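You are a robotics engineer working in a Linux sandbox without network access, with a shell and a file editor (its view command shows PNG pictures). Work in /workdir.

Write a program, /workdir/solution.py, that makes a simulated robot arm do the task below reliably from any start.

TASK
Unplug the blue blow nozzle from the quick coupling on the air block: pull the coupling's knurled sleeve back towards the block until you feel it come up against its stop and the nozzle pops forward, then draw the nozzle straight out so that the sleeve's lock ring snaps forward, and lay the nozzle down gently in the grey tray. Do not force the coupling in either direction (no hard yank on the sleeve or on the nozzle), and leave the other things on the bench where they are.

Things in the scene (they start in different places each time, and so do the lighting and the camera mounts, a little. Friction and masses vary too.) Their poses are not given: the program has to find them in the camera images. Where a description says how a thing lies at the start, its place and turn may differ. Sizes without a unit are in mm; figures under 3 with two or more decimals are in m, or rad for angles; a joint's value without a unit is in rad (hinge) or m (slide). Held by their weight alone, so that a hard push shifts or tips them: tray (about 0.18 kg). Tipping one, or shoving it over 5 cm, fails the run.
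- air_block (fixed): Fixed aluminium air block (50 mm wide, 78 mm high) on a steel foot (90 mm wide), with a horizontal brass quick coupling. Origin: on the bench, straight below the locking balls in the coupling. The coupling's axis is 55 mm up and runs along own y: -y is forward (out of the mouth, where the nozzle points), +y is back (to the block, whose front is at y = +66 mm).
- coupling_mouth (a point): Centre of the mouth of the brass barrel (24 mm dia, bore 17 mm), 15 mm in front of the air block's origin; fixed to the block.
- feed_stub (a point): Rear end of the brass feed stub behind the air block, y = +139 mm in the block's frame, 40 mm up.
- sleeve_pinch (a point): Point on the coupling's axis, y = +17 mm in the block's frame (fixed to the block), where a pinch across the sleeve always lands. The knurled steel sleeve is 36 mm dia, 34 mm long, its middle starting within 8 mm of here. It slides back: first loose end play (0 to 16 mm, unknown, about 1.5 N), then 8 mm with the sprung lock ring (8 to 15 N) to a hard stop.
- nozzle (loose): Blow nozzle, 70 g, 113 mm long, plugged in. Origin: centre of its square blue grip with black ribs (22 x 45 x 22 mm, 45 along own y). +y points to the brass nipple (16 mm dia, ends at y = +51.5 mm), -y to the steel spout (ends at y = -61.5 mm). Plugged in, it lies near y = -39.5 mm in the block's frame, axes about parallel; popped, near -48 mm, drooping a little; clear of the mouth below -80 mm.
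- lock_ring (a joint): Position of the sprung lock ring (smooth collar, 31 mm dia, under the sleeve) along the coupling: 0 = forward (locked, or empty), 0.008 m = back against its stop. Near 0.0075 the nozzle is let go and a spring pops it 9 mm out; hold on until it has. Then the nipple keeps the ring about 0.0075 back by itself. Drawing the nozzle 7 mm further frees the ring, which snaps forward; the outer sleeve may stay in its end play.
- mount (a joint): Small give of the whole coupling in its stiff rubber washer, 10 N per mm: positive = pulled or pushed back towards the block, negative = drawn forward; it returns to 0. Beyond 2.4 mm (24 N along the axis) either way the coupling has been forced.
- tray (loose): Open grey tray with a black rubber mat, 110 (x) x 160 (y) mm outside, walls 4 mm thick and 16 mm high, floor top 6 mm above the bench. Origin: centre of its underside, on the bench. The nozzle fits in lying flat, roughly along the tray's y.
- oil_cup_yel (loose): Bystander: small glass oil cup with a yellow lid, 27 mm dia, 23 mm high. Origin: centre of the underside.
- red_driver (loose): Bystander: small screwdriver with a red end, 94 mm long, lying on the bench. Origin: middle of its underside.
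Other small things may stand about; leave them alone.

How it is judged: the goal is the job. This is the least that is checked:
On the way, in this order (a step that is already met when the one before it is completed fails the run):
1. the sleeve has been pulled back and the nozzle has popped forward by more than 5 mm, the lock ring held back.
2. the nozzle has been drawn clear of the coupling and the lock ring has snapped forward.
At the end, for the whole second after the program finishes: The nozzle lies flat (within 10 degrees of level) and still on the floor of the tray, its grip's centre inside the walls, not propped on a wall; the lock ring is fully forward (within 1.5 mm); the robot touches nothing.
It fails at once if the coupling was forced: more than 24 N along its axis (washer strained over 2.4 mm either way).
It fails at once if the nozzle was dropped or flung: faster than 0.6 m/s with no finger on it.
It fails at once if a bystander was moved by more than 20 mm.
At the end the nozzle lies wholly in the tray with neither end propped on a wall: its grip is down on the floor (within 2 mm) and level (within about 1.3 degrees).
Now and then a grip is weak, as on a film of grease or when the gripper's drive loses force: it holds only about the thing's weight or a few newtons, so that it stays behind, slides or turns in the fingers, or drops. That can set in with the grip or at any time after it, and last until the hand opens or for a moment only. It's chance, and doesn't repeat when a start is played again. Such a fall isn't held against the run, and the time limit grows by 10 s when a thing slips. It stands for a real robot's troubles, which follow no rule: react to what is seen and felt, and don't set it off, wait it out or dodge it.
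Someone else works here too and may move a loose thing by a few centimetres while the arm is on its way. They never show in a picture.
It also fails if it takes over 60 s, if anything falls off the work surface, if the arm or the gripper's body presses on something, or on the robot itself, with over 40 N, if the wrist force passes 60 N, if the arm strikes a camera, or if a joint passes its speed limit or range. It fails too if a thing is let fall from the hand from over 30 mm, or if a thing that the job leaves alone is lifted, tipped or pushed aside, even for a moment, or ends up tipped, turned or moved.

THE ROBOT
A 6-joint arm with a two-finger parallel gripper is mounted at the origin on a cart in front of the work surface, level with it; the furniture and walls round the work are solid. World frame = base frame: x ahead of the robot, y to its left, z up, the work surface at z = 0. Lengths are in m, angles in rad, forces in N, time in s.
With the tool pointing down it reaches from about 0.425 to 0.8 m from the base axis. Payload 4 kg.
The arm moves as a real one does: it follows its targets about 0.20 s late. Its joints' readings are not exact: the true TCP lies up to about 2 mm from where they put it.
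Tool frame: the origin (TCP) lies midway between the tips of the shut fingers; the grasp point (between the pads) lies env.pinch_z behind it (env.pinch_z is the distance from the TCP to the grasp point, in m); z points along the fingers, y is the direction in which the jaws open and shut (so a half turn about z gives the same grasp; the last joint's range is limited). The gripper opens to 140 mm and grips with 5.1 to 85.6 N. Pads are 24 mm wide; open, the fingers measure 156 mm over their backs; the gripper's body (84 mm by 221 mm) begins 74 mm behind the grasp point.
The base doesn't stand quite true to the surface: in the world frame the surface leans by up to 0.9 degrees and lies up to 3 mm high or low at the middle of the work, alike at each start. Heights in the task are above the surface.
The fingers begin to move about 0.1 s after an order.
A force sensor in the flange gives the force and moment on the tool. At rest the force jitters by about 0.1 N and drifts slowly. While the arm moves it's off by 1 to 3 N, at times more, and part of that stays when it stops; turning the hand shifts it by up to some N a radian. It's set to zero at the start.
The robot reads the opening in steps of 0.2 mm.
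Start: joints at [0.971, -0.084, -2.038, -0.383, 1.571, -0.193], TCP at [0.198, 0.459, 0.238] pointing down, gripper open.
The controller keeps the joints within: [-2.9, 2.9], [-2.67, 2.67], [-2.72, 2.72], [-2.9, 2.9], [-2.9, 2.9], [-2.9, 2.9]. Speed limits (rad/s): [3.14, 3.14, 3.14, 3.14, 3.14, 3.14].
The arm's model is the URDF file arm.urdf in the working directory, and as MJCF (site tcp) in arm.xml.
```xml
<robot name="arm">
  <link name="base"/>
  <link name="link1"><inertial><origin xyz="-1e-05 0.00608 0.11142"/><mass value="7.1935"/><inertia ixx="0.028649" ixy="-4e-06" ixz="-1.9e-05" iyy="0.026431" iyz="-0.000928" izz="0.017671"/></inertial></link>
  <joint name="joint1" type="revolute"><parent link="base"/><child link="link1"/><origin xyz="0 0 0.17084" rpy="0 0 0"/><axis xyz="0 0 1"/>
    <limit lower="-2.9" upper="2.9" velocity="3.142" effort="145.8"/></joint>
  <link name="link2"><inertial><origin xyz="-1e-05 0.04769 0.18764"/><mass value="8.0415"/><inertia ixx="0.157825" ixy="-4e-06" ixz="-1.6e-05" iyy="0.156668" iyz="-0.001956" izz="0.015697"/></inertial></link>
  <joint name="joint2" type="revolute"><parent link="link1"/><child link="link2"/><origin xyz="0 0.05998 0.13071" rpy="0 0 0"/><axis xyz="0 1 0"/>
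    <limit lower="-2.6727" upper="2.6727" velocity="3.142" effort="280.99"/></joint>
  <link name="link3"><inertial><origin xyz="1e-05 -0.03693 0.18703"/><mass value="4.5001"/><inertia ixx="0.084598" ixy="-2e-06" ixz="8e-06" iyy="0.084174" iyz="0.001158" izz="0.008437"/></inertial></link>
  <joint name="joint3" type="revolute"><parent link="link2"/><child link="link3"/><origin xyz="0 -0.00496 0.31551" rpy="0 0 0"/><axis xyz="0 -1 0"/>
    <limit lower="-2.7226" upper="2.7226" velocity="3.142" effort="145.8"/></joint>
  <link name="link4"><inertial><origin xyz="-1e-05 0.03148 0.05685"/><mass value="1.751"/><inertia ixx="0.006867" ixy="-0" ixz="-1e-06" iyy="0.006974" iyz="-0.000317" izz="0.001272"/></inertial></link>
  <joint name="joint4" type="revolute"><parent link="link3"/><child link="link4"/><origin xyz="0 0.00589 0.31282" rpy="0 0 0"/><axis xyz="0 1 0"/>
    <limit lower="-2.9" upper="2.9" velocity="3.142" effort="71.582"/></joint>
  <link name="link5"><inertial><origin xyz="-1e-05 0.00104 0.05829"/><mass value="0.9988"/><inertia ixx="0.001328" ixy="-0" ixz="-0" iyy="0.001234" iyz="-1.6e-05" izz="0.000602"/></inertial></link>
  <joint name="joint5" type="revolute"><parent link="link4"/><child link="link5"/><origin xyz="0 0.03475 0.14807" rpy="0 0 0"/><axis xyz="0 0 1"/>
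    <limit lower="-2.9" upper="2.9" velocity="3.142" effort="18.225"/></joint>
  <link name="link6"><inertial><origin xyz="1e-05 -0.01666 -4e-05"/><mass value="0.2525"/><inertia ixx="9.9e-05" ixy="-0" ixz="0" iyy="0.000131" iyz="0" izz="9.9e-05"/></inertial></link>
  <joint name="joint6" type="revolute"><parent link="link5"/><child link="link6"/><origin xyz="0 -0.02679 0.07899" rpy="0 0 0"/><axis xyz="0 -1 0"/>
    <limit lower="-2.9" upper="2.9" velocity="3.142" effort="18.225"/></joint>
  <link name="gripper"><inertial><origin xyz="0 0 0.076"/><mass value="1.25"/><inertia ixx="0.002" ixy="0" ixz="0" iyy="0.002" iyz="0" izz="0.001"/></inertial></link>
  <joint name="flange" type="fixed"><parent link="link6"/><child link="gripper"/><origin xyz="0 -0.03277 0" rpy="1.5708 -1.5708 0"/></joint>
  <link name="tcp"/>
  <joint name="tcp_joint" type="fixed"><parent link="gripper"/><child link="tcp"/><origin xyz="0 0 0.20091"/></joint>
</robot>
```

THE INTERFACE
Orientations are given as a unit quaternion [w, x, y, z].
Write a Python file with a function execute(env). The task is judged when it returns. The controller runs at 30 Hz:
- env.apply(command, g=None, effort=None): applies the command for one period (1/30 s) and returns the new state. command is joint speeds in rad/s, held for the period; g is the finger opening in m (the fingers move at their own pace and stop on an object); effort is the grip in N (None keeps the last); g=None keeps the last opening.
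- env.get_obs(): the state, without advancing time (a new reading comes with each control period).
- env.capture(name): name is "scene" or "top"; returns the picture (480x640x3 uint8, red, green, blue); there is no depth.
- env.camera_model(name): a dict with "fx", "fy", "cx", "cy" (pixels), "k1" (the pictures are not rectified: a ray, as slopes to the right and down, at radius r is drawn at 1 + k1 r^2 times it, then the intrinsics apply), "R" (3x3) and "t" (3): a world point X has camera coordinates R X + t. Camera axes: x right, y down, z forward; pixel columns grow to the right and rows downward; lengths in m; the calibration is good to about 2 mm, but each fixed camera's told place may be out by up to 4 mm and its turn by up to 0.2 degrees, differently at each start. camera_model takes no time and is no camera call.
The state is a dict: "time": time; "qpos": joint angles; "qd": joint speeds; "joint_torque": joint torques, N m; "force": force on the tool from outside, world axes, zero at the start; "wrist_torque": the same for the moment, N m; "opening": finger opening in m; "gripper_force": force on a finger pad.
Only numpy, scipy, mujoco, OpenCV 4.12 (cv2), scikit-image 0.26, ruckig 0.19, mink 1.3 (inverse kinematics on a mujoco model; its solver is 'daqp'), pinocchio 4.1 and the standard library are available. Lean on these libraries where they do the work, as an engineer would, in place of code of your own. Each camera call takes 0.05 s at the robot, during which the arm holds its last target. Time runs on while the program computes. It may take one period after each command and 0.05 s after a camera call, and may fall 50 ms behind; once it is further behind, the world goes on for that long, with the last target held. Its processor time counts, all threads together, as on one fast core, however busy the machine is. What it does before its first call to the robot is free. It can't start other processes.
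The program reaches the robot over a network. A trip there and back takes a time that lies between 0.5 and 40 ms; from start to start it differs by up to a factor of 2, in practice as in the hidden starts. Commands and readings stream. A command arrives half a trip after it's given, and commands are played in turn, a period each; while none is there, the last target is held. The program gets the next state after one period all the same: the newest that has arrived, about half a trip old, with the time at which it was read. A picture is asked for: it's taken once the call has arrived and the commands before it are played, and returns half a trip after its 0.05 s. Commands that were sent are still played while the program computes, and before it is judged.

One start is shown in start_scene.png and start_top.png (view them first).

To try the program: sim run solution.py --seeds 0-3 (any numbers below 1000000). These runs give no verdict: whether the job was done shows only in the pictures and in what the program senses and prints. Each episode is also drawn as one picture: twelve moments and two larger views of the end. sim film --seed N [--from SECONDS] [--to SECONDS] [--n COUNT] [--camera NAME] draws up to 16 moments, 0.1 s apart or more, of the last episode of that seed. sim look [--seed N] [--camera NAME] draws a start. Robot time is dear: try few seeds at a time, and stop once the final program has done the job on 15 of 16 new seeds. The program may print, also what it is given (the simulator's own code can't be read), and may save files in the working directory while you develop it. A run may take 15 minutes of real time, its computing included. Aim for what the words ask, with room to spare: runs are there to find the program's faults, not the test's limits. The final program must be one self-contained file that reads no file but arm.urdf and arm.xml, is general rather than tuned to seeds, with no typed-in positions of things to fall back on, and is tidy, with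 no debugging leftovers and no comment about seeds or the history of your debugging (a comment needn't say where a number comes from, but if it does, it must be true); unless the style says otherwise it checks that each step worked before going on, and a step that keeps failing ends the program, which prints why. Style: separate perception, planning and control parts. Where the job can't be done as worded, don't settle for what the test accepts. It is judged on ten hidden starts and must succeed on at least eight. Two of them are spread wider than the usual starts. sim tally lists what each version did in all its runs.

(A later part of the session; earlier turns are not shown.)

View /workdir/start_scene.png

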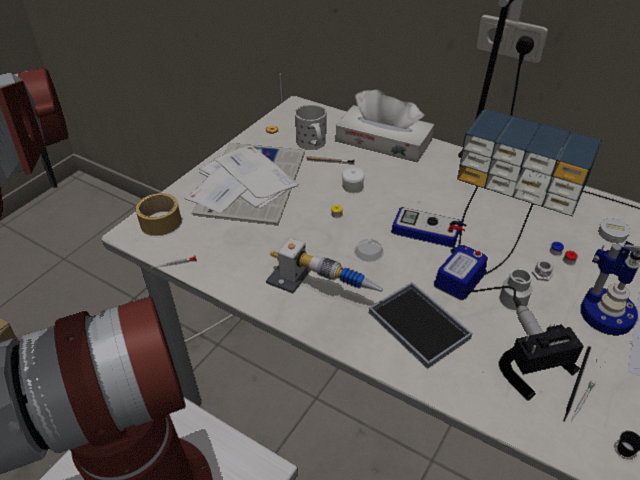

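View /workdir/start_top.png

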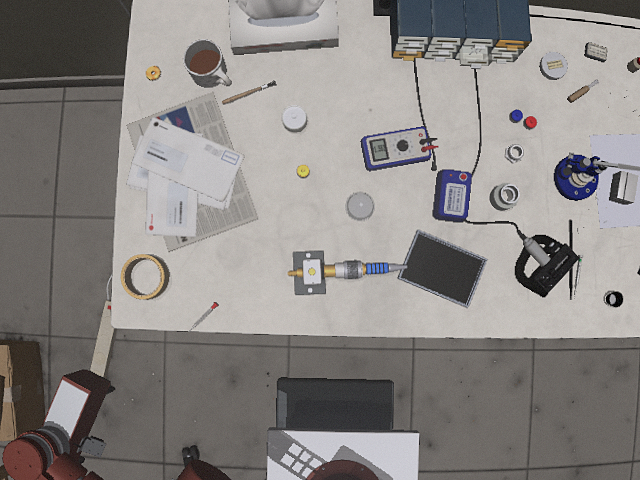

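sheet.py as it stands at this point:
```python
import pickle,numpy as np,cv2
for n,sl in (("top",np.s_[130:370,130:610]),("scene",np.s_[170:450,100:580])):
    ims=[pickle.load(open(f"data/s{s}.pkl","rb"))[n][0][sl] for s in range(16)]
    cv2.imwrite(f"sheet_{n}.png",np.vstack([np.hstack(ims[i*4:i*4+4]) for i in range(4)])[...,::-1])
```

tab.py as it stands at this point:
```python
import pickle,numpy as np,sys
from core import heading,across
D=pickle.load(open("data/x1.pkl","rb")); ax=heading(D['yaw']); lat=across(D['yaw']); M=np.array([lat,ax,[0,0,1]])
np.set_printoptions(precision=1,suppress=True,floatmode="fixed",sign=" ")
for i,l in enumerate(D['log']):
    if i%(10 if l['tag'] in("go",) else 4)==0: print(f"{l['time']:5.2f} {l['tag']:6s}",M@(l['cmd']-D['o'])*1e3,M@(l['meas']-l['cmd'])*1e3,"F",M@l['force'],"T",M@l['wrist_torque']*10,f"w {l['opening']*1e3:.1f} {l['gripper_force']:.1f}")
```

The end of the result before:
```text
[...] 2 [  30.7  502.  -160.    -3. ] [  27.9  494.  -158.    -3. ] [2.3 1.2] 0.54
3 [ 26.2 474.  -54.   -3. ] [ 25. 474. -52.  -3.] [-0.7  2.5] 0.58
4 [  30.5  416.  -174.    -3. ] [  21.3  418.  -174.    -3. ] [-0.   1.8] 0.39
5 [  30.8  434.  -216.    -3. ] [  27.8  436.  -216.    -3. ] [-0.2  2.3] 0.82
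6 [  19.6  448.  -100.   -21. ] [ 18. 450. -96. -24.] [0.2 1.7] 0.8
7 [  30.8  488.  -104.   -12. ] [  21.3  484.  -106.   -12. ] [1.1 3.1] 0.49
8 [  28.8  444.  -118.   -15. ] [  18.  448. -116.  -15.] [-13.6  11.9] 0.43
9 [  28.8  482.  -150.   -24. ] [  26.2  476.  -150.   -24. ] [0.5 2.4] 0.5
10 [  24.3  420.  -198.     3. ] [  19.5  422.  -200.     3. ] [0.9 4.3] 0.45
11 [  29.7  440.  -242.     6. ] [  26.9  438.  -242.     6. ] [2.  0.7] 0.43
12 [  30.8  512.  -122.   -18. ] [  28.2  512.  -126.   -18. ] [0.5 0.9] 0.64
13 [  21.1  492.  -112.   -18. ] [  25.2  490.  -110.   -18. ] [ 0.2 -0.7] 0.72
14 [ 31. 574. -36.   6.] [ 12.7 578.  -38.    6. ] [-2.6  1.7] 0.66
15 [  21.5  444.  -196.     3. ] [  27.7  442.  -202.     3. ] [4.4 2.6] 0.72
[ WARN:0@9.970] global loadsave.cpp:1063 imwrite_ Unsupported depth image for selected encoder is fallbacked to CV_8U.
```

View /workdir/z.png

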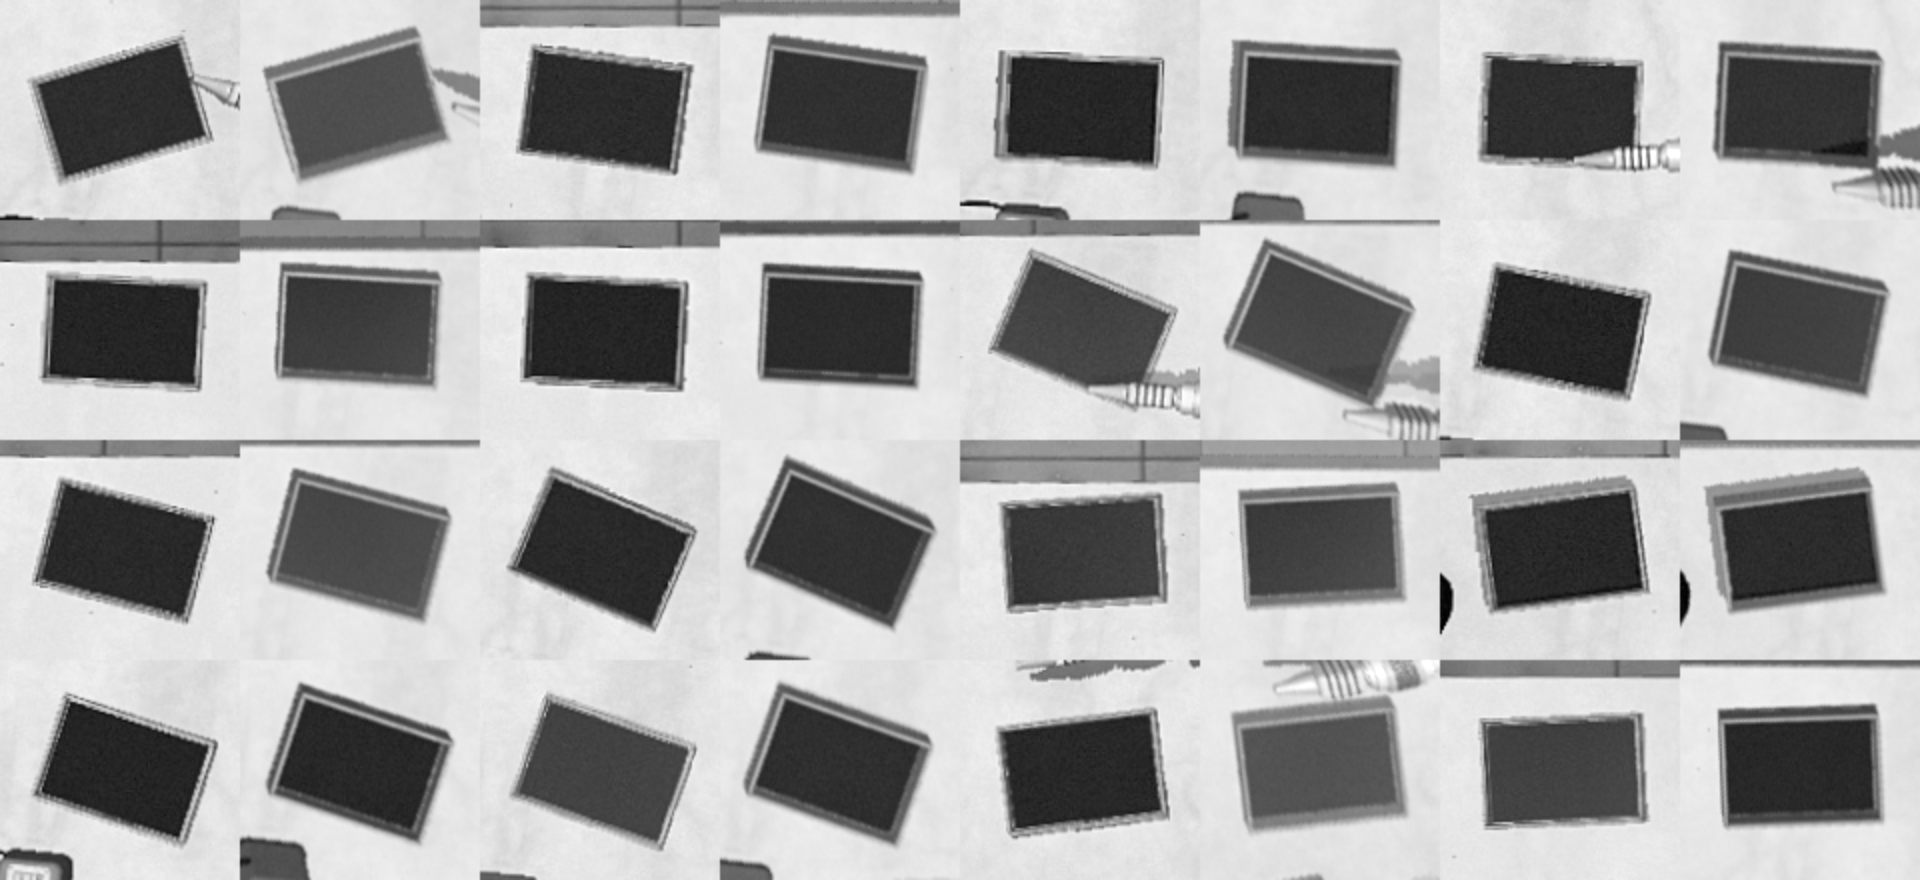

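```bash
cd /workdir; cat > solution.py <<'E'
"""Unplug the blow nozzle from its quick coupling and lay it in the tray.

Perception turns pictures into poses, planning turns poses into hand goals, control moves
the arm by position and by force, and Job strings them together and checks each step.
Units are m, rad, N and s.
"""
from collections import deque
from dataclasses import dataclass

import cv2
import mink
import mujoco
import numpy as np
from ruckig import InputParameter, Ruckig, Synchronization, Trajectory

# Air block, in its own frame.
AXIS_HEIGHT = 0.055
SLEEVE_Y, SLEEVE_WIDTH, SLEEVE_STROKE = 0.017, 0.036, 0.024
MOUTH_Y, BARREL_Y, STUB_END_Y = -0.015, 0.054, 0.139
PLUG_Y, PLUG_HEIGHT = 0.090, 0.082                  # the brass plug on top of the block
PLUGGED_Y, POPPED_Y, CLEAR_Y = -0.0395, -0.048, -0.080

# Nozzle, in its own frame.
GRIP_WIDTH, GRIP_LENGTH = 0.022, 0.045
NIPPLE_END, NIPPLE_RADIUS = 0.0515, 0.008
SPOUT_END, SPOUT_RADIUS = -0.0615, 0.003

# Tray.
TRAY_HALF_INSIDE = np.array([0.051, 0.076])
TRAY_WALL, TRAY_RIM, TRAY_FLOOR = 0.004, 0.016, 0.006

# Robot.
DT = 1 / 30
LAG = 0.2
REACH = (0.425, 0.8)
UP = np.array([0.0, 0.0, 1.0])


class StepFailed(Exception):
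    """A step did not work; the job takes a fresh look and tries again."""


@dataclass
class Pose:
    """A place and a turn about the vertical. The hand's jaws shut along its `across`."""
    pos: np.ndarray
    yaw: float

    @property
    def across(self):
        return np.array([np.cos(self.yaw), np.sin(self.yaw), 0.0])

    @property
    def along(self):
        return np.array([-np.sin(self.yaw), np.cos(self.yaw), 0.0])

    def point(self, x=0.0, y=0.0, z=0.0):
        return self.pos + x * self.across + y * self.along + z * UP

    def shifted(self, x=0.0, y=0.0, z=0.0):
        return Pose(self.point(x, y, z), self.yaw)

    def at_height(self, z):
        return Pose(np.append(self.pos[:2], z), self.yaw)

    def local(self, points):
        return (points - self.pos) @ np.column_stack([self.across, self.along, UP])


def yaw_of(direction):
    """Yaw of the pose whose own y points in this direction."""
    return float(np.arctan2(-direction[0], direction[1]))


# --------------------------------------------------------------------------- perception

MAP_STEP = 0.002                                    # cell size of the tray search map
WORK_AREA = np.array([[0.30, -0.42], [0.82, 0.42]])  # x, y corners of the searched area


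class Camera:
    """Geometry of one fixed camera."""

    def __init__(self, model):
        self.K = np.array([[model["fx"], 0, model["cx"]], [0, model["fy"], model["cy"]], [0, 0, 1]])
        self.k1 = model["k1"]
        self.R = np.array(model["R"])
        self.eye = -self.R.T @ np.array(model["t"])

    def project(self, points):
        seen = (points - self.eye) @ self.R.T
        slope = seen[..., :2] / seen[..., 2:]
        slope = slope * (1 + self.k1 * np.sum(slope ** 2, axis=-1, keepdims=True))
        return slope * np.diag(self.K)[:2] + self.K[:2, 2]

    def rays(self, pixels):
        slope = cv2.undistortPointsIter(
            np.asarray(pixels, float).reshape(-1, 1, 2), self.K, np.array([self.k1, 0, 0, 0]),
            None, None, (cv2.TERM_CRITERIA_COUNT, 12, 0)).reshape(-1, 2)
        return np.column_stack([slope, np.ones(len(slope))]) @ self.R

    def at_height(self, pixels, z):
        """Where the pixels' rays meet a level plane."""
        rays = self.rays(pixels)
        return self.eye + rays * (z - self.eye[2]) / rays[:, 2:]

    def pixel_size(self, point):
        return (point - self.eye) @ self.R[2] / self.K[0, 0]


class View:
    """One picture, balanced so that the bench is white, with its blue and brass pixels."""

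    def __init__(self, camera, image):
        self.camera = camera
        x, y = np.meshgrid(np.linspace(*REACH, 25), np.linspace(-0.3, 0.3, 40))
        u, v = camera.project(np.stack([x, y, 0 * x], -1)).reshape(-1, 2).T.astype(int)
        samples = image[v.clip(0, image.shape[0] - 1), u.clip(0, image.shape[1] - 1)]
        level = samples.sum(axis=1)
        bench = np.median(samples[level >= np.median(level)], axis=0)
        smooth = cv2.GaussianBlur(image.astype(np.float32), (3, 3), 0.45)
        r, g, b = (c / float(white) for c, white in zip(cv2.split(smooth), bench))
        self.brightness = np.maximum(np.maximum(r, g), b)
        tint = b - r
        blue = (tint > 0.12) & (tint > 0.33 * b) & (g - r > 0.16 * tint) & (g - r < 0.55 * tint)
        ribless = cv2.morphologyEx(blue.astype(np.uint8), cv2.MORPH_CLOSE, np.ones((3, 3)))
        self.blue = cv2.morphologyEx(ribless, cv2.MORPH_OPEN, np.ones((2, 2)), anchor=(0, 0))
        self.blue = self._despeckled(ribless)
        self.brass = self._despeckled((np.minimum(r, g) - b > 0.13) & (b < 0.72 * g))

    @staticmethod
    def _despeckled(mask):
        _, labels, stats, _ = cv2.connectedComponentsWithStats(mask.astype(np.uint8))
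        keep = stats[:, cv2.CC_STAT_AREA] >= 8
        keep[0] = False
        return keep[labels].astype(np.uint8)

    def blobs(self, mask, z, area_range):
        """Outline centres (pixels) and hulls of the blobs that have this area at height z."""
        found = []
        for outline in cv2.findContours(mask, cv2.RETR_EXTERNAL, cv2.CHAIN_APPROX_NONE)[0]:
            hull = cv2.convexHull(outline)
            moments = cv2.moments(hull)
            if moments["m00"] > 0:
                centre = np.array([moments["m10"], moments["m01"]]) / moments["m00"]
                place = self.camera.at_height(centre, z)[0]
                area = moments["m00"] * self.camera.pixel_size(place) ** 2
                inside = np.all((place[:2] > WORK_AREA[0]) & (place[:2] < WORK_AREA[1]))
                if inside and area_range[0] < area < area_range[1]:
                    found.append((centre, hull[:, 0]))
        return found

    def grip_blobs(self, z):
        return self.blobs(self.blue, z, (500e-6, 2000e-6))

    def along_axis(self, mask, frame, span, radius):
        """For the mask's pixels drawn near a stretch of the frame's y axis: their y values."""
        ends = self.camera.project(np.array([frame.point(y=y) for y in span]))
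        step = ends[1] - ends[0]
        offsets = np.argwhere(mask)[:, ::-1] - ends[0]
        share = offsets @ step / (step @ step)
        aside = np.abs(offsets @ [-step[1], step[0]]) / np.linalg.norm(step)
        near = (share > 0) & (share < 1) & (aside * self.camera.pixel_size(frame.pos) < radius)
        return span[0] + share[near] * (span[1] - span[0])

    def brass_area(self, frame, span):
        count = len(self.along_axis(self.brass, frame, span, 0.012))
        return count * self.camera.pixel_size(frame.pos) ** 2

    def overhang(self, frame, half_width):
        """How far a square end face's outline seems to stick out along the frame's y axis."""
        corners = [frame.point(x, 0, z) for x in (-half_width, half_width)
                   for z in (-half_width, half_width)]
        origin, ahead, *drawn = self.camera.project(
            np.array([frame.pos, frame.point(y=0.01), *corners]))
        step = ahead - origin
        return 0.01 * max((drawn - origin) @ step) / (step @ step)


def find_coupling(view):
    """Frame on the coupling's axis above the block's origin, while the nozzle is plugged in."""
    camera = view.camera
    plugs = [camera.at_height(centre, PLUG_HEIGHT)[0]
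             for centre, _ in view.blobs(view.brass, PLUG_HEIGHT, (25e-6, 250e-6))]
    best, best_support = None, 150e-6
    for centre, _ in view.grip_blobs(AXIS_HEIGHT):
        grip = camera.at_height(centre, AXIS_HEIGHT)[0]
        for plug in plugs:
            if abs(np.linalg.norm((plug - grip)[:2]) - (PLUG_Y - PLUGGED_Y)) > 0.008:
                continue
            frame = Pose(grip, yaw_of(plug - grip)).shifted(y=-PLUGGED_Y)
            support = view.brass_area(frame, (BARREL_Y - 0.012, BARREL_Y + 0.012))
            if support > best_support and view.brass_area(frame, (MOUTH_Y - 0.006, 0)) > 0:
                best, best_support = frame, support
    return best


def find_nozzle(top, scene):
    """Pose of the nozzle wherever it is, seen with the arm out of the way."""
    lying = TRAY_FLOOR + GRIP_WIDTH / 2
    best, best_support = None, 40e-6
    for centre, hull in top.grip_blobs(lying):
        outline = top.camera.at_height(hull, lying)
        shape = cv2.moments((outline[:, :2] * 1000).astype(np.float32))
        angle = 0.5 * np.arctan2(2 * shape["mu11"], shape["mu20"] - shape["mu02"])
        for yaw in (angle - np.pi / 2, angle + np.pi / 2):
            pose = Pose(top.camera.at_height(centre, lying)[0], yaw)
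            support = top.brass_area(pose, (GRIP_LENGTH / 2, NIPPLE_END))
            if support > best_support:
                best, best_support, ray = pose, support, top.camera.rays(centre)[0]
    if best is None:
        return None
    for centre, _ in scene.grip_blobs(lying):
        both = np.column_stack([ray, -scene.camera.rays(centre)[0]])
        baseline = scene.camera.eye - top.camera.eye
        depths = np.linalg.lstsq(both, baseline, rcond=None)[0]
        crossing = top.camera.eye + depths[0] * ray
        if np.linalg.norm(both @ depths - baseline) < 0.008 and 0 < crossing[2] < 0.07:
            return Pose(crossing, best.yaw)
    return best


def grip_front(view, frame):
    """The y in this frame of the nozzle's centre, from the visible front end of its grip.

    Anything hiding that end makes the value too large, never too small.
    """
    ys = view.along_axis(view.blue, frame, (-0.06, 0.06), 0.02)
    if len(ys) < 15:
        return None
    return np.sort(ys)[1] + 0.6 * view.overhang(frame, GRIP_WIDTH / 2) + GRIP_LENGTH / 2


def nipple_end(top, frame):
    """The y in this frame of the nozzle's centre, from the visible end of its nipple.

    Anything hiding that end makes the value too small, never too large.
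    """
    ys = np.sort(top.along_axis(top.brass, frame, (0.02, 0.09), 0.012))
    joined = np.split(ys, np.flatnonzero(np.diff(ys) > 0.004) + 1)[0]
    if len(joined) < 8 or joined[-1] - joined[0] > NIPPLE_END - GRIP_LENGTH / 2 + 0.004:
        return None
    return joined[-1] - NIPPLE_END


def ring_rear(top, coupling):
    """The y of the lock ring's rear edge, where the bare brass barrel begins."""
    ys = top.along_axis(top.brass, coupling, (BARREL_Y - 0.024, BARREL_Y + 0.012), 0.008)
    return np.percentile(ys, 5) if len(ys) >= 15 else None


def tray_template(yaw):
    """Correlation kernel for a light rim round a dark inside."""
    cells = MAP_STEP * np.arange(-50, 51)
    x, y = np.meshgrid(cells, cells, indexing="ij")
    local = Pose(np.zeros(3), yaw).local(np.stack([x, y, 0 * x], -1))
    outside = np.max(np.abs(local[..., :2]) - TRAY_HALF_INSIDE, axis=-1)
    rim = np.clip(1.5 - np.abs(outside - TRAY_WALL / 2) / MAP_STEP, 0, 1)
    edge = np.clip(3 - np.abs(outside + 0.005) / MAP_STEP, 0, 1)
    mat = (outside < -0.012).astype(float)
    return (rim / rim.sum() - 0.6 * edge / edge.sum() - 0.4 * mat / mat.sum()).astype(np.float32)


def match_tray(view, corners, yaws):
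    """Best fit of the tray's rim with its centre between two corners: (contrast, pose)."""
    margin = MAP_STEP * 50
    xs, ys = (np.arange(lo - margin, hi + margin, MAP_STEP) for lo, hi in np.transpose(corners))
    x, y = np.meshgrid(xs, ys, indexing="ij")
    pixels = view.camera.project(np.stack([x, y, np.full_like(x, TRAY_RIM)], -1))
    plan = cv2.remap(view.brightness.clip(0.2, 0.65), pixels.astype(np.float32), None,
                     cv2.INTER_LINEAR, borderValue=0.65)
    fits = []
    for yaw in yaws:
        _, contrast, _, (j, i) = cv2.minMaxLoc(
            cv2.matchTemplate(plan, tray_template(yaw), cv2.TM_CCORR))
        fits.append((contrast, Pose(np.array([xs[i] + margin, ys[j] + margin, 0.0]), yaw)))
    return max(fits, key=lambda fit: fit[0])


def find_tray(view, last=None):
    """Pose of the tray, searched everywhere or within a hand's breadth of its last pose."""
    if last is None:
        _, rough = match_tray(view, WORK_AREA, np.radians(np.arange(-90, 90, 6)))
    else:
        _, rough = match_tray(view, last.pos[:2] + [[-0.08], [0.08]],
                              last.yaw + np.radians(np.arange(-30, 31, 5)))
    contrast, tray = match_tray(view, rough.pos[:2] + [[-0.01], [0.01]],
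                                rough.yaw + np.radians(np.arange(-4, 5)))
    return tray if contrast > 0.1 else None


class Eyes:
    """The two cameras, kept in agreement with each other and with the arm."""

    def __init__(self, env):
        self.env = env
        self.cameras = {name: Camera(env.camera_model(name)) for name in ("top", "scene")}

    def view(self, name):
        return View(self.cameras[name], self.env.capture(name))

    def views(self):
        return self.view("top"), self.view("scene")

    def agree_on(self, coupling, sightings):
        """Shift each camera so that the coupling it sighted is where it is now held to be."""
        for camera, seen in zip(self.cameras.values(), sightings):
            if seen is not None:
                camera.eye = camera.eye + coupling.pos - seen.pos


# ----------------------------------------------------------------------------- planning

ABOVE_AXIS = 0.003      # grasp point over the nozzle's axis, so the fingertips clear the floor
CARRY_HEIGHT = 0.090
HOVER_HEIGHT = 0.120


def nearest_half_turn(yaw, reference):
    return reference + (yaw - reference + np.pi / 2) % np.pi - np.pi / 2


def hand_on(pose):
    """Hand pose that straddles a thing, with the half turn that keeps the wrist mid-range."""
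    return Pose(pose.pos, nearest_half_turn(pose.yaw, np.arctan2(pose.pos[1], pose.pos[0])))


def is_in_coupling(nozzle, coupling):
    x, y, z = coupling.local(nozzle.pos)
    return abs(x) < 0.01 and y > CLEAR_Y and z > -0.02


def margin_in_tray(nozzle, tray):
    """Least gap between the nozzle's outline and the tray's walls; negative if over one."""
    outline = [nozzle.point(side * radius, y) for side in (-1, 1) for y, radius in (
        (NIPPLE_END, NIPPLE_RADIUS), (GRIP_LENGTH / 2, GRIP_WIDTH / 2),
        (-GRIP_LENGTH / 2, GRIP_WIDTH / 2), (SPOUT_END, SPOUT_RADIUS))]
    return np.min(TRAY_HALF_INSIDE - np.abs(tray.local(np.array(outline))[:, :2]))


def plan_set_down(tray, coupling, hand_yaw, middle):
    """Hand pose that lays the nozzle along the tray, within reach and clear of the coupling.

    `middle` is how far along the hand's y the middle of the nozzle's length is.
    """
    centre = Pose(tray.point(z=TRAY_FLOOR + GRIP_WIDTH / 2 + ABOVE_AXIS),
                  nearest_half_turn(tray.yaw, hand_yaw))

    def cost(x):
        spot = centre.shifted(x)
        line = coupling.local(np.array([spot.point(y=y) for y in np.linspace(-0.06, 0.06, 7)]))
        gap = np.min(np.hypot(line[:, 0], line[:, 1] - line[:, 1].clip(MOUTH_Y, STUB_END_Y)))
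        too_near = REACH[0] - np.linalg.norm(spot.pos[:2])
        return abs(x) + 5 * max(0.04 - gap, 0) + 2 * max(too_near, 0)

    return centre.shifted(min(np.linspace(-0.02, 0.02, 9), key=cost), -middle)


# ------------------------------------------------------------------------------ control

YIELD_GAIN = 0.12e-3    # m/s per N of side load; low, as the arm is stiff and answers late
BUMP_FORCE = 20.0
TOUCH_GRIP = 6.0
OPEN_GAP = 0.024        # opening beyond a thing's width on the way to it


class Arm:
    """Cartesian control of the grasp point with the tool pointing down."""

    def __init__(self, env):
        self.env = env
        model = mujoco.MjModel.from_xml_path("arm.xml")
        self.target, self.reading = mink.Configuration(model), mink.Configuration(model)
        self.task = mink.FrameTask("tcp", "site", position_cost=1.0, orientation_cost=0.5)
        self.limits = [mink.ConfigurationLimit(model, min_distance_from_limits=0.02),
                       mink.VelocityLimit(model, {f"joint{i}": 2.0 for i in range(1, 7)})]
        self.obs = env.get_obs()
        self.forces = deque([self.obs["force"]], maxlen=6)
        self.zero = np.zeros(3)
        self.gap, self.effort = self.obs["opening"], TOUCH_GRIP
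        self.target.update(self.obs["qpos"])
        self.pose = self.measured()

    @property
    def opening(self):
        return self.obs["opening"]

    @property
    def force(self):
        return np.mean(list(self.forces)[-2:], axis=0) - self.zero

    def measured(self):
        self.reading.update(self.obs["qpos"])
        tcp = self.reading.get_transform_frame_to_world("tcp", "site").as_matrix()
        return Pose(tcp[:3, 3] - self.env.pinch_z * tcp[:3, 2], np.arctan2(tcp[1, 1], tcp[0, 1]))

    def step(self, pose):
        """Command a pose for one period."""
        self.pose = pose
        rotation = mink.SO3.from_matrix(np.column_stack([pose.along, pose.across, -UP]))
        self.task.set_target(
            mink.SE3.from_rotation_and_translation(rotation, pose.point(z=-self.env.pinch_z)))
        speeds = mink.solve_ik(self.target, [self.task], DT, "daqp", 1e-8, limits=self.limits)
        self.target.integrate_inplace(speeds, DT)
        self.obs = self.env.apply(speeds, self.gap, self.effort)
        self.forces.append(self.obs["force"])

    def wait(self, seconds):
        for _ in range(round(seconds / DT)):
            self.step(self.pose)

    def tare(self):
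        self.zero = np.mean(self.forces, axis=0)

    def move(self, goal, speed=0.3, check=None):
        """Straight, jerk-limited move; `check` is called every period and may raise."""
        request = InputParameter(4)
        request.current_position = [*self.pose.pos, self.pose.yaw]
        request.target_position = [*goal.pos, goal.yaw]
        request.max_velocity = [speed] * 3 + [1.3]
        request.max_acceleration = [1.0] * 3 + [3.5]
        request.max_jerk = [6.0] * 3 + [20.0]
        request.synchronization = Synchronization.Phase
        path = Trajectory(4)
        Ruckig(4).calculate(request, path)
        for t in np.arange(DT, path.duration + DT, DT):
            *pos, yaw = path.at_time(min(t, path.duration))[0]
            self.step(Pose(np.array(pos), yaw))
            if np.linalg.norm(self.force) > BUMP_FORCE:
                self.give_way()
                raise StepFailed("the hand ran into something")
            if check:
                check()

    def give_way(self):
        """Take the target back to where the hand is, which takes the load off it."""
        start, here = self.pose, self.measured().pos
        for share in np.linspace(0, 1, 4)[1:]:
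            self.step(Pose(start.pos + share * (here - start.pos), start.yaw))

    def arrive(self, goal, speed=0.3):
        """Move through free space, remove the standing error and zero the force."""
        self.move(goal, speed)
        self.wait(0.5)
        self.target.update(self.obs["qpos"])
        self.pose = Pose(self.measured().pos, goal.yaw)
        if np.linalg.norm(self.pose.pos - goal.pos) > 0.015:
            raise StepFailed("the hand cannot reach its goal")
        self.tare()
        self.move(goal, speed)

    def slide(self, axis, speed):
        """One period along an axis, yielding to the load across it."""
        side_load = self.force - (self.force @ axis) * axis
        self.step(Pose(self.pose.pos + (speed * axis + YIELD_GAIN * side_load) * DT, self.pose.yaw))

    def lower(self, height, speed, force):
        """Go down to a height; stop and return True on meeting this upward force."""
        stalled = 0
        while stalled < LAG / DT:
            z = self.pose.pos[2]
            stalled += z <= height
            self.step(self.pose.at_height(max(z - speed * DT, min(z, height))))
            if self.force[2] > force:
                self.give_way()
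                return True
        return False

    def set_gap(self, gap, speed=0.05):
        """Open or shut the fingers at a gentle pace."""
        for self.gap in np.linspace(self.opening, gap, 2 + int(abs(gap - self.opening) / speed / DT)):
            self.step(self.pose)

    def grip(self, width, effort):
        """Shut lightly, centre the hand on the thing by feel, then squeeze."""
        self.wait(0.2)
        self.tare()
        self.effort = TOUCH_GRIP
        self.set_gap(width - 0.004, speed=0.04)
        self.gap = 0.0
        self.wait(0.25)
        for _ in range(3):
            push, excess = self.force @ self.pose.across, self.opening - width
            if abs(push) < 2.0 or excess < 0.001:
                break
            self.move(self.pose.shifted(np.sign(push) * excess / 2), speed=0.02)
            self.wait(0.3)
        for self.effort in np.linspace(TOUCH_GRIP, effort, 8):
            self.slide(self.pose.along, 0.0)
        for _ in range(30):
            self.slide(self.pose.along, 0.0)
            if np.linalg.norm(self.force[2] * UP + self.force @ self.pose.across) < 2.0:
                break
        if abs(self.opening - width) > 0.25 * width:
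            raise StepFailed(f"the fingers shut to {1000 * self.opening:.0f} mm, "
                             f"not on a thing {1000 * width:.0f} mm wide")

    def pull_to_force(self, axis, force, limit):
        """Slide until this force resists, slowing as it builds; False if `limit` is reached.

        `limit` is the furthest the hand may get, measured along the axis from the world origin.
        """
        for _ in range(round(10 / DT)):
            shortfall = force + self.force @ axis
            if shortfall <= 0:
                return True
            if self.measured().pos @ axis > limit:
                break
            self.slide(axis, np.clip(0.7e-3 * shortfall, 1.5e-3, 0.010))
        return False

    def ease_off(self, axis):
        """Back off until little force is left along the axis."""
        for _ in range(round(1.5 / DT)):
            if -self.force @ axis < 7.0:
                break
            self.slide(axis, -0.008)


# ---------------------------------------------------------------------------------- job

STOP_FORCE = 18.5       # above the lock ring's spring (15 N), below the coupling's limit (24 N)
DRAW_FORCE_LIMIT = 12.0
SLEEVE_GRIP, NOZZLE_GRIP = 50.0, 30.0
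SLEEVE_TRIES, ROUNDS = 4, 6


class Job:
    def __init__(self, env):
        self.arm, self.eyes = Arm(env), Eyes(env)
        self.lookout = self.arm.pose
        self.coupling = self.tray = self.ring_at_rest = None

    def say(self, text):
        print(f"{self.arm.obs['time']:5.1f} s  {text}")

    def run(self):
        nozzle = self.survey()
        for _ in range(ROUNDS):
            try:
                self.advance(nozzle)
            except StepFailed as why:
                self.say(f"{why}; looking again")
            self.withdraw()
            top, scene = self.eyes.views()
            nozzle = find_nozzle(top, scene)
            self.tray = find_tray(top, self.tray) or find_tray(top)
            if nozzle is None or self.tray is None:
                raise StepFailed(f"the {'nozzle' if nozzle is None else 'tray'} cannot be seen")
            if self.is_laid_down(nozzle):
                self.check_ring(top)
                return
        raise StepFailed(f"the nozzle is still not in the tray after {ROUNDS} rounds")

    def survey(self):
        """Find the coupling and the tray; returns the nozzle's pose."""
        for _ in range(3):
            top, scene = self.eyes.views()
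            from_top, from_scene = find_coupling(top), find_coupling(scene)
            if from_top is None:
                continue
            self.coupling = from_top
            if from_scene is not None and np.linalg.norm(from_scene.pos - from_top.pos) < 0.02:
                self.coupling = Pose((from_top.pos + from_scene.pos) / 2, from_top.yaw)
                self.eyes.agree_on(self.coupling, (from_top, from_scene))
            self.tray = find_tray(top)
            self.ring_at_rest = ring_rear(top, self.coupling)
            if self.tray is not None:
                return self.coupling.shifted(y=PLUGGED_Y)
        raise StepFailed(f"the {'coupling' if self.coupling is None else 'tray'} cannot be seen")

    def advance(self, nozzle):
        """Take the nozzle from wherever it is to the tray."""
        if is_in_coupling(nozzle, self.coupling):
            y = self.coupling.local(nozzle.pos)[1]
            if y > (PLUGGED_Y + POPPED_Y) / 2:
                self.approach(self.coupling.shifted(y=SLEEVE_Y), SLEEVE_WIDTH)
                self.unlock()
                y = POPPED_Y
            else:
                self.approach(self.coupling.shifted(y=y, z=ABOVE_AXIS), GRIP_WIDTH)
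            self.draw(y)
            self.lay_down(self.coupling.yaw)
        else:
            self.pick_up(nozzle)
            self.lay_down(nozzle.yaw)

    def approach(self, thing, width):
        """Come down over a thing on the coupling's axis with the fingers open."""
        goal = hand_on(thing)
        self.arm.gap = width + OPEN_GAP
        self.arm.move(goal.at_height(HOVER_HEIGHT), speed=0.45)
        self.arm.arrive(goal, speed=0.12)

    def on_axis(self, y, z=0.0):
        return hand_on(self.coupling.shifted(y=y, z=z))

    def unlock(self):
        """Pull the sleeve back to its stop and hold it there until the nozzle has popped."""
        arm, axis = self.arm, self.coupling.along
        limit = self.coupling.point(y=SLEEVE_Y + SLEEVE_STROKE + 0.004) @ axis
        for attempt in range(SLEEVE_TRIES):
            if attempt:
                arm.move(self.on_axis(SLEEVE_Y), speed=0.1)
            arm.grip(SLEEVE_WIDTH, SLEEVE_GRIP)
            if not attempt:
                self.adopt_felt_axis()
            at_stop = arm.pull_to_force(axis, STOP_FORCE, limit)
            popped = self.hold_until_popped(4 if at_stop else 1)
            if at_stop and not popped:
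                arm.pull_to_force(axis, STOP_FORCE + 2.0, limit)
                popped = self.hold_until_popped(4)
            held = -arm.force @ axis
            arm.ease_off(axis)
            arm.set_gap(SLEEVE_WIDTH + OPEN_GAP * 0.75, speed=0.08)
            arm.wait(0.15)
            if popped:
                self.say(f"sleeve held back with {held:.1f} N, nozzle popped")
                return
            self.say("the nozzle did not pop" if at_stop else "the fingers slid on the sleeve")
        raise StepFailed("the coupling does not unlock")

    def adopt_felt_axis(self):
        """The hand is centred on the sleeve: correct the coupling's place and the cameras."""
        seen = self.coupling
        self.coupling = seen.shifted(x=seen.local(self.arm.measured().pos)[0])
        self.eyes.agree_on(self.coupling, (seen, seen))

    def hold_until_popped(self, looks):
        plugged = self.coupling.shifted(y=PLUGGED_Y)
        for _ in range(looks):
            for _ in range(6):
                self.arm.slide(self.coupling.along, 0.0)
            fronts = [grip_front(view, plugged) for view in self.eyes.views()]
            if any(y is not None and y < -0.005 for y in fronts):
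                return True
        return False

    def draw(self, y):
        """Grip the popped nozzle at this y and draw it straight out, clear of the mouth."""
        arm = self.arm
        for _ in range(3):
            arm.move(self.on_axis(y, ABOVE_AXIS), speed=0.12)
            arm.wait(0.2)
            arm.grip(GRIP_WIDTH, NOZZLE_GRIP)
            before = self.place_in_hand(grip_front, "scene")
            self.draw_by(0.014, speed=0.012)
            after = self.place_in_hand(grip_front, "scene")
            if before is None or after is None or after - before < 0.009:
                break
            self.say("the nozzle stayed behind; gripping it afresh")
            arm.set_gap(GRIP_WIDTH + OPEN_GAP * 0.75, speed=0.08)
            arm.wait(0.15)
        else:
            raise StepFailed("the nozzle does not follow the hand")
        self.draw_by(y - 0.014 - CLEAR_Y + 0.012, speed=0.025)
        slipped = self.place_in_hand(nipple_end, "top")
        if slipped is not None and slipped > 0.006:
            self.draw_by(slipped, speed=0.025)
        self.say("nozzle drawn clear")

    def place_in_hand(self, measure, camera):
        """The nozzle's y relative to the hand, measured along the coupling."""
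        held = Pose(self.arm.measured().point(z=-ABOVE_AXIS), self.coupling.yaw)
        return measure(self.eyes.view(camera), held)

    def draw_by(self, distance, speed):
        arm, out = self.arm, -self.coupling.along
        for step_speed in [speed] * round(distance / speed / DT) + [0.0] * 8:
            resistance = -arm.force @ out
            if resistance > DRAW_FORCE_LIMIT:
                arm.give_way()
                arm.ease_off(out)
                raise StepFailed("the nozzle is held fast")
            if arm.opening < 0.7 * GRIP_WIDTH:
                raise StepFailed("the fingers slid off the nozzle's grip")
            arm.slide(out, step_speed * (0.4 if resistance > 6.0 else 1.0))

    def pick_up(self, nozzle):
        """Grip the nozzle where it lies on the bench, in the tray or across a wall."""
        arm = self.arm
        floor = TRAY_FLOOR * np.all(np.abs(self.tray.local(nozzle.pos)[:2]) < TRAY_HALF_INSIDE)
        lying = floor + GRIP_WIDTH / 2
        goal = hand_on(nozzle).at_height(max(lying, nozzle.pos[2] - 0.003) + ABOVE_AXIS)
        arm.gap = GRIP_WIDTH + OPEN_GAP * 0.75
        arm.move(goal.at_height(HOVER_HEIGHT), speed=0.45)
        arm.arrive(goal.shifted(z=0.03), speed=0.15)
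        arm.wait(0.2)
        if arm.lower(goal.pos[2], speed=0.015, force=3.0):
            arm.move(arm.pose.shifted(z=0.002))
        arm.grip(GRIP_WIDTH, NOZZLE_GRIP)
        self.say("nozzle picked up")

    def check_hold(self):
        if self.arm.opening < 0.002:
            raise StepFailed("the nozzle slipped out of the fingers")

    def lay_down(self, nozzle_yaw):
        """Carry the nozzle over the tray, look again, lower it until it touches and let go."""
        arm = self.arm
        facing = np.sign(np.cos(nozzle_yaw - arm.pose.yaw))

        def goal(slipped=0.0):
            middle = facing * (slipped + (NIPPLE_END + SPOUT_END) / 2)
            return plan_set_down(self.tray, self.coupling, arm.pose.yaw, middle)

        arm.move(arm.pose.at_height(CARRY_HEIGHT), 0.15, self.check_hold)
        arm.move(goal().at_height(CARRY_HEIGHT), 0.25, self.check_hold)
        arm.wait(0.3)
        top, scene = self.eyes.views()
        self.track_tray(scene)
        hand = arm.measured()
        held = Pose(hand.point(z=-ABOVE_AXIS), hand.yaw + (0 if facing > 0 else np.pi))
        spot = goal(self.slip_in_hand(top, scene, held))
        arm.move(spot.at_height(CARRY_HEIGHT), 0.25, self.check_hold)
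        self.touch_down(spot)
        arm.set_gap(arm.opening + 0.014, speed=0.03)
        arm.wait(0.25)

    def track_tray(self, view):
        seen = find_tray(view, self.tray)
        if seen is not None and (np.linalg.norm(seen.pos - self.tray.pos) > 0.006
                                 or abs(seen.yaw - self.tray.yaw) > 0.1):
            self.say(f"the tray has moved {1000 * np.linalg.norm(seen.pos - self.tray.pos):.0f} mm")
            self.tray = seen

    @staticmethod
    def slip_in_hand(top, scene, held):
        """The least slip along the nozzle's own y that fits what shows beside the fingers."""
        at_least, at_most = nipple_end(top, held), grip_front(scene, held)
        return max(at_least or 0.0, 0.0) + min(at_most or 0.0, 0.0)

    def touch_down(self, spot):
        arm = self.arm
        height = spot.pos[2]
        arm.tare()
        touched = arm.lower(height + 0.006, speed=0.04, force=2.5)
        self.check_hold()
        arm.effort = TOUCH_GRIP
        if touched:
            self.say("the nozzle hangs askew; letting it swing level on the floor")
            self.press_level(height)
        else:
            arm.wait(0.25)
            arm.tare()
            if not arm.lower(height - 0.008, speed=0.004, force=1.2):
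                raise StepFailed("no floor was felt under the nozzle")
        self.say(f"nozzle set down {1000 * (arm.measured().pos[2] - height):+.1f} mm from plan")

    def press_level(self, height):
        """Press lightly, following sideways, so that the nozzle pivots in the loosened grip."""
        arm = self.arm
        for _ in range(round(5 / DT)):
            shortfall = 4.0 - arm.force[2]
            if arm.pose.pos[2] < height - 0.004 or (shortfall < 0 and arm.pose.pos[2] < height + 0.003):
                break
            gain = 4e-3 if arm.pose.pos[2] > height + 0.006 and shortfall > 0 else 1e-3
            follow = 1e-3 * (arm.force @ arm.pose.along)
            arm.step(arm.pose.shifted(y=follow * DT, z=-np.clip(gain * shortfall, -0.002, 0.015) * DT))

    def withdraw(self):
        """Open the hand, rise and go back to where neither camera's view is blocked."""
        arm = self.arm
        if arm.gap < GRIP_WIDTH + 0.01:
            arm.set_gap(max(arm.opening, GRIP_WIDTH) + 0.014, speed=0.08)
            arm.wait(0.15)
        arm.move(arm.pose.at_height(max(HOVER_HEIGHT, arm.pose.pos[2])), speed=0.2)
        arm.move(self.lookout, speed=0.5)
        arm.wait(0.1)

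    def is_laid_down(self, nozzle):
        margin = margin_in_tray(nozzle, self.tray)
        if margin > 0.001 and nozzle.pos[2] < TRAY_FLOOR + GRIP_WIDTH:
            self.say(f"the nozzle lies in the tray, {1000 * margin:.0f} mm from the nearest wall")
            return True
        return False

    def check_ring(self, top):
        now = ring_rear(top, self.coupling)
        if now is None or self.ring_at_rest is None:
            self.say("the lock ring cannot be seen")
        elif now - self.ring_at_rest > 0.004:
            raise StepFailed("the lock ring has not snapped forward")


def execute(env):
    cv2.setNumThreads(1)
    job = Job(env)
    try:
        job.run()
        job.say("done")
    except StepFailed as why:
        job.say(f"stopped: {why}")
E
sed -i '/MORPH_OPEN/d' solution.py
cat > t1.py <<'E'
import pickle,time,sys,solution as S,numpy as np,cv2
cv2.setNumThreads(1)
np.set_printoptions(precision=1,suppress=True,linewidth=200)
for s in range(16):
    D=pickle.load(open(f"data/s{s}.pkl","rb")); t=time.process_time()
    V=[S.View(S.Camera(D[n+"_cam"]),D[n][1]) for n in("top","scene")]; t1=time.process_time()
    a,b=[S.find_coupling(v) for v in V]; c=S.Pose((a.pos+b.pos)/2,a.yaw)
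    for v,k in zip(V,(a,b)): v.camera.eye=v.camera.eye+c.pos-k.pos
    t2=time.process_time(); T=S.find_tray(V[0]); t3=time.process_time(); T2=S.find_tray(V[1],T); t4=time.process_time()
    n=S.find_nozzle(*V); p=c.shifted(y=S.PLUGGED_Y)
    cs=[S.match_tray(v,k.pos[:2]+[[-.004],[.004]],[k.yaw])[0] for v,k in zip(V,(T,T2))]
    print(s,(a.pos-b.pos)[:2]*1e3,round(np.degrees(a.yaw-b.yaw),1),"tray",(T.pos-T2.pos)[:2]*1e3,round(np.degrees(T.yaw-T2.yaw)),np.array(cs)*100,"noz",c.local(n.pos)*1e3,round(np.degrees(n.yaw-c.yaw),1),"front",np.array([S.grip_front(v,p) for v in V])*1e3,"ring %.1f"%(S.ring_rear(V[0],c)*1e3),np.diff([t,t1,t2,t3,t4])*1e3)
D=pickle.load(open("data/x1.pkl","rb")); c=S.Pose(D['o'],D['yaw'])
for (t,p),y in zip(D['pics'],(-.0395,-.0395,-.048,-.048,-.095,-.095)):
    V=[S.View(S.Camera(D['cams'][n]),p[n]) for n in("top","scene")]; f=c.shifted(y=y,z=.03*(t=="lifted"))
    print(t,[S.grip_front(v,f) for v in V],S.nipple_end(V[0],f),S.ring_rear(V[0],c))
E
python t1.py
```

```text
0 [ 3.6 -0.6] 0.3 tray [2. 2.] 0 [35.4 24. ] noz [  0.  -39.5  -0.1] 0.6 front [0.5 7.8] ring 46.1 [ 66.3  18.7 341.   88.3]
1 [-3.9  3.8] 0.4 tray [ 2. -0.] 0 [36.7 32.6] noz [  0.  -39.5  -0.3] -1.4 front [1.1 4. ] ring 48.3 [ 41.4  19.4 290.4  96.5]
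2 [ 6.2 -3.5] 0.4 tray [0. 2.] 0 [36.5 34.1] noz [  0.  -39.5  -0.1] -1.3 front [0.4 8. ] ring 47.1 [ 43.3  23.9 325.5 109. ]
3 [ 1.1 -3.8] 0.7 tray [-2.  2.] 0 [32.3 31.2] noz [  0.  -39.5  -0.4] -3.3 front [0.9 5.6] ring 47.3 [ 42.9  23.1 325.5  99. ]
4 [-1.5 -1.9] -0.2 tray [0. 4.] -1 [35.4 29.3] noz [ -0.  -39.5   0.1] -0.5 front [1.1 7.2] ring 47.4 [ 33.2  21.3 366.4 115.8]
5 [-1.6 -1.9] 0.3 tray [-2.  2.] 0 [35.8 35.2] noz [  0.  -39.5  -0.1] -1.2 front [1.2 7.5] ring 47.5 [ 33.8  13.5 249.1  92.6]
6 [-2.2 -5.5] 0.6 tray [2. 2.] 0 [27.  26.9] noz [  0.  -39.5  -0.3] 0.2 front [1.3 6.7] ring 47.4 [ 50.2  21.1 330.3 108.3]
7 [ 3.  -1.2] -0.3 tray [2. 2.] 1 [36.5 28.9] noz [ -0.  -39.5   0.1] -0.3 front [1.1 8.3] ring 48.0 [ 41.4  21.5 319.  104.7]
8 [-5.6 -3. ] -0.4 tray [ 0. -0.] 1 [35.2 25. ] noz [ -0.  -39.5   0.2] -1.5 front [1.3 5. ] ring 48.1 [ 39.2  19.4 319.1  84.4]
9 [ 5.6 -2.4] 0.0 tray [ 2. -0.] 0 [36.2 34.1] noz [  0.  -39.5  -0. ] 1.0 front [0.7 2.6] ring 45.7 [ 36.4  13.7 362.2 105.8]
10 [-2.7 -2.5] 0.5 tray [2. 4.] 1 [32.  27.1] noz [  0.  -39.5  -0.2] 0.1 front [0.5 7. ] ring 46.2 [ 43.3  21.9 367.3 110.4]
11 [ 0.5 -0.4] -0.3 tray [ 2. -0.] 1 [35.3 34.3] noz [ -0.  -39.5   0.1] 0.1 front [0.5 7.5] ring 46.4 [ 47.4  22.4 425.1 121.2]
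12 [-0.1  3.4] 0.0 tray [0. 2.] 0 [36.1 34.1] noz [ -0.  -39.5  -0. ] 0.1 front [0.8 7.3] ring 47.2 [ 39.6  15.5 301.5  87.2]
13 [ 1.9 -1.3] -0.1 tray [0. 2.] 0 [29.6 33.1] noz [ -0.  -39.5   0. ] -0.8 front [0.8 6.4] ring 47.8 [ 52.2  21.7 405.8 119.2]
14 [-1.   0.4] 0.5 tray [-2. -0.] 1 [37.  20.3] noz [ -0.  -39.5  -0.4] 0.6 front [0.5 3.3] ring 45.8 [ 45.4  24.  403.3 121. ]
Traceback (most recent call last):
  File "/workdir/t1.py", line 7, in <module>
    a,b=[S.find_coupling(v) for v in V]; c=S.Pose((a.pos+b.pos)/2,a.yaw)
                                                         ^^^^^
AttributeError: 'NoneType' object has no attribute 'pos'
```

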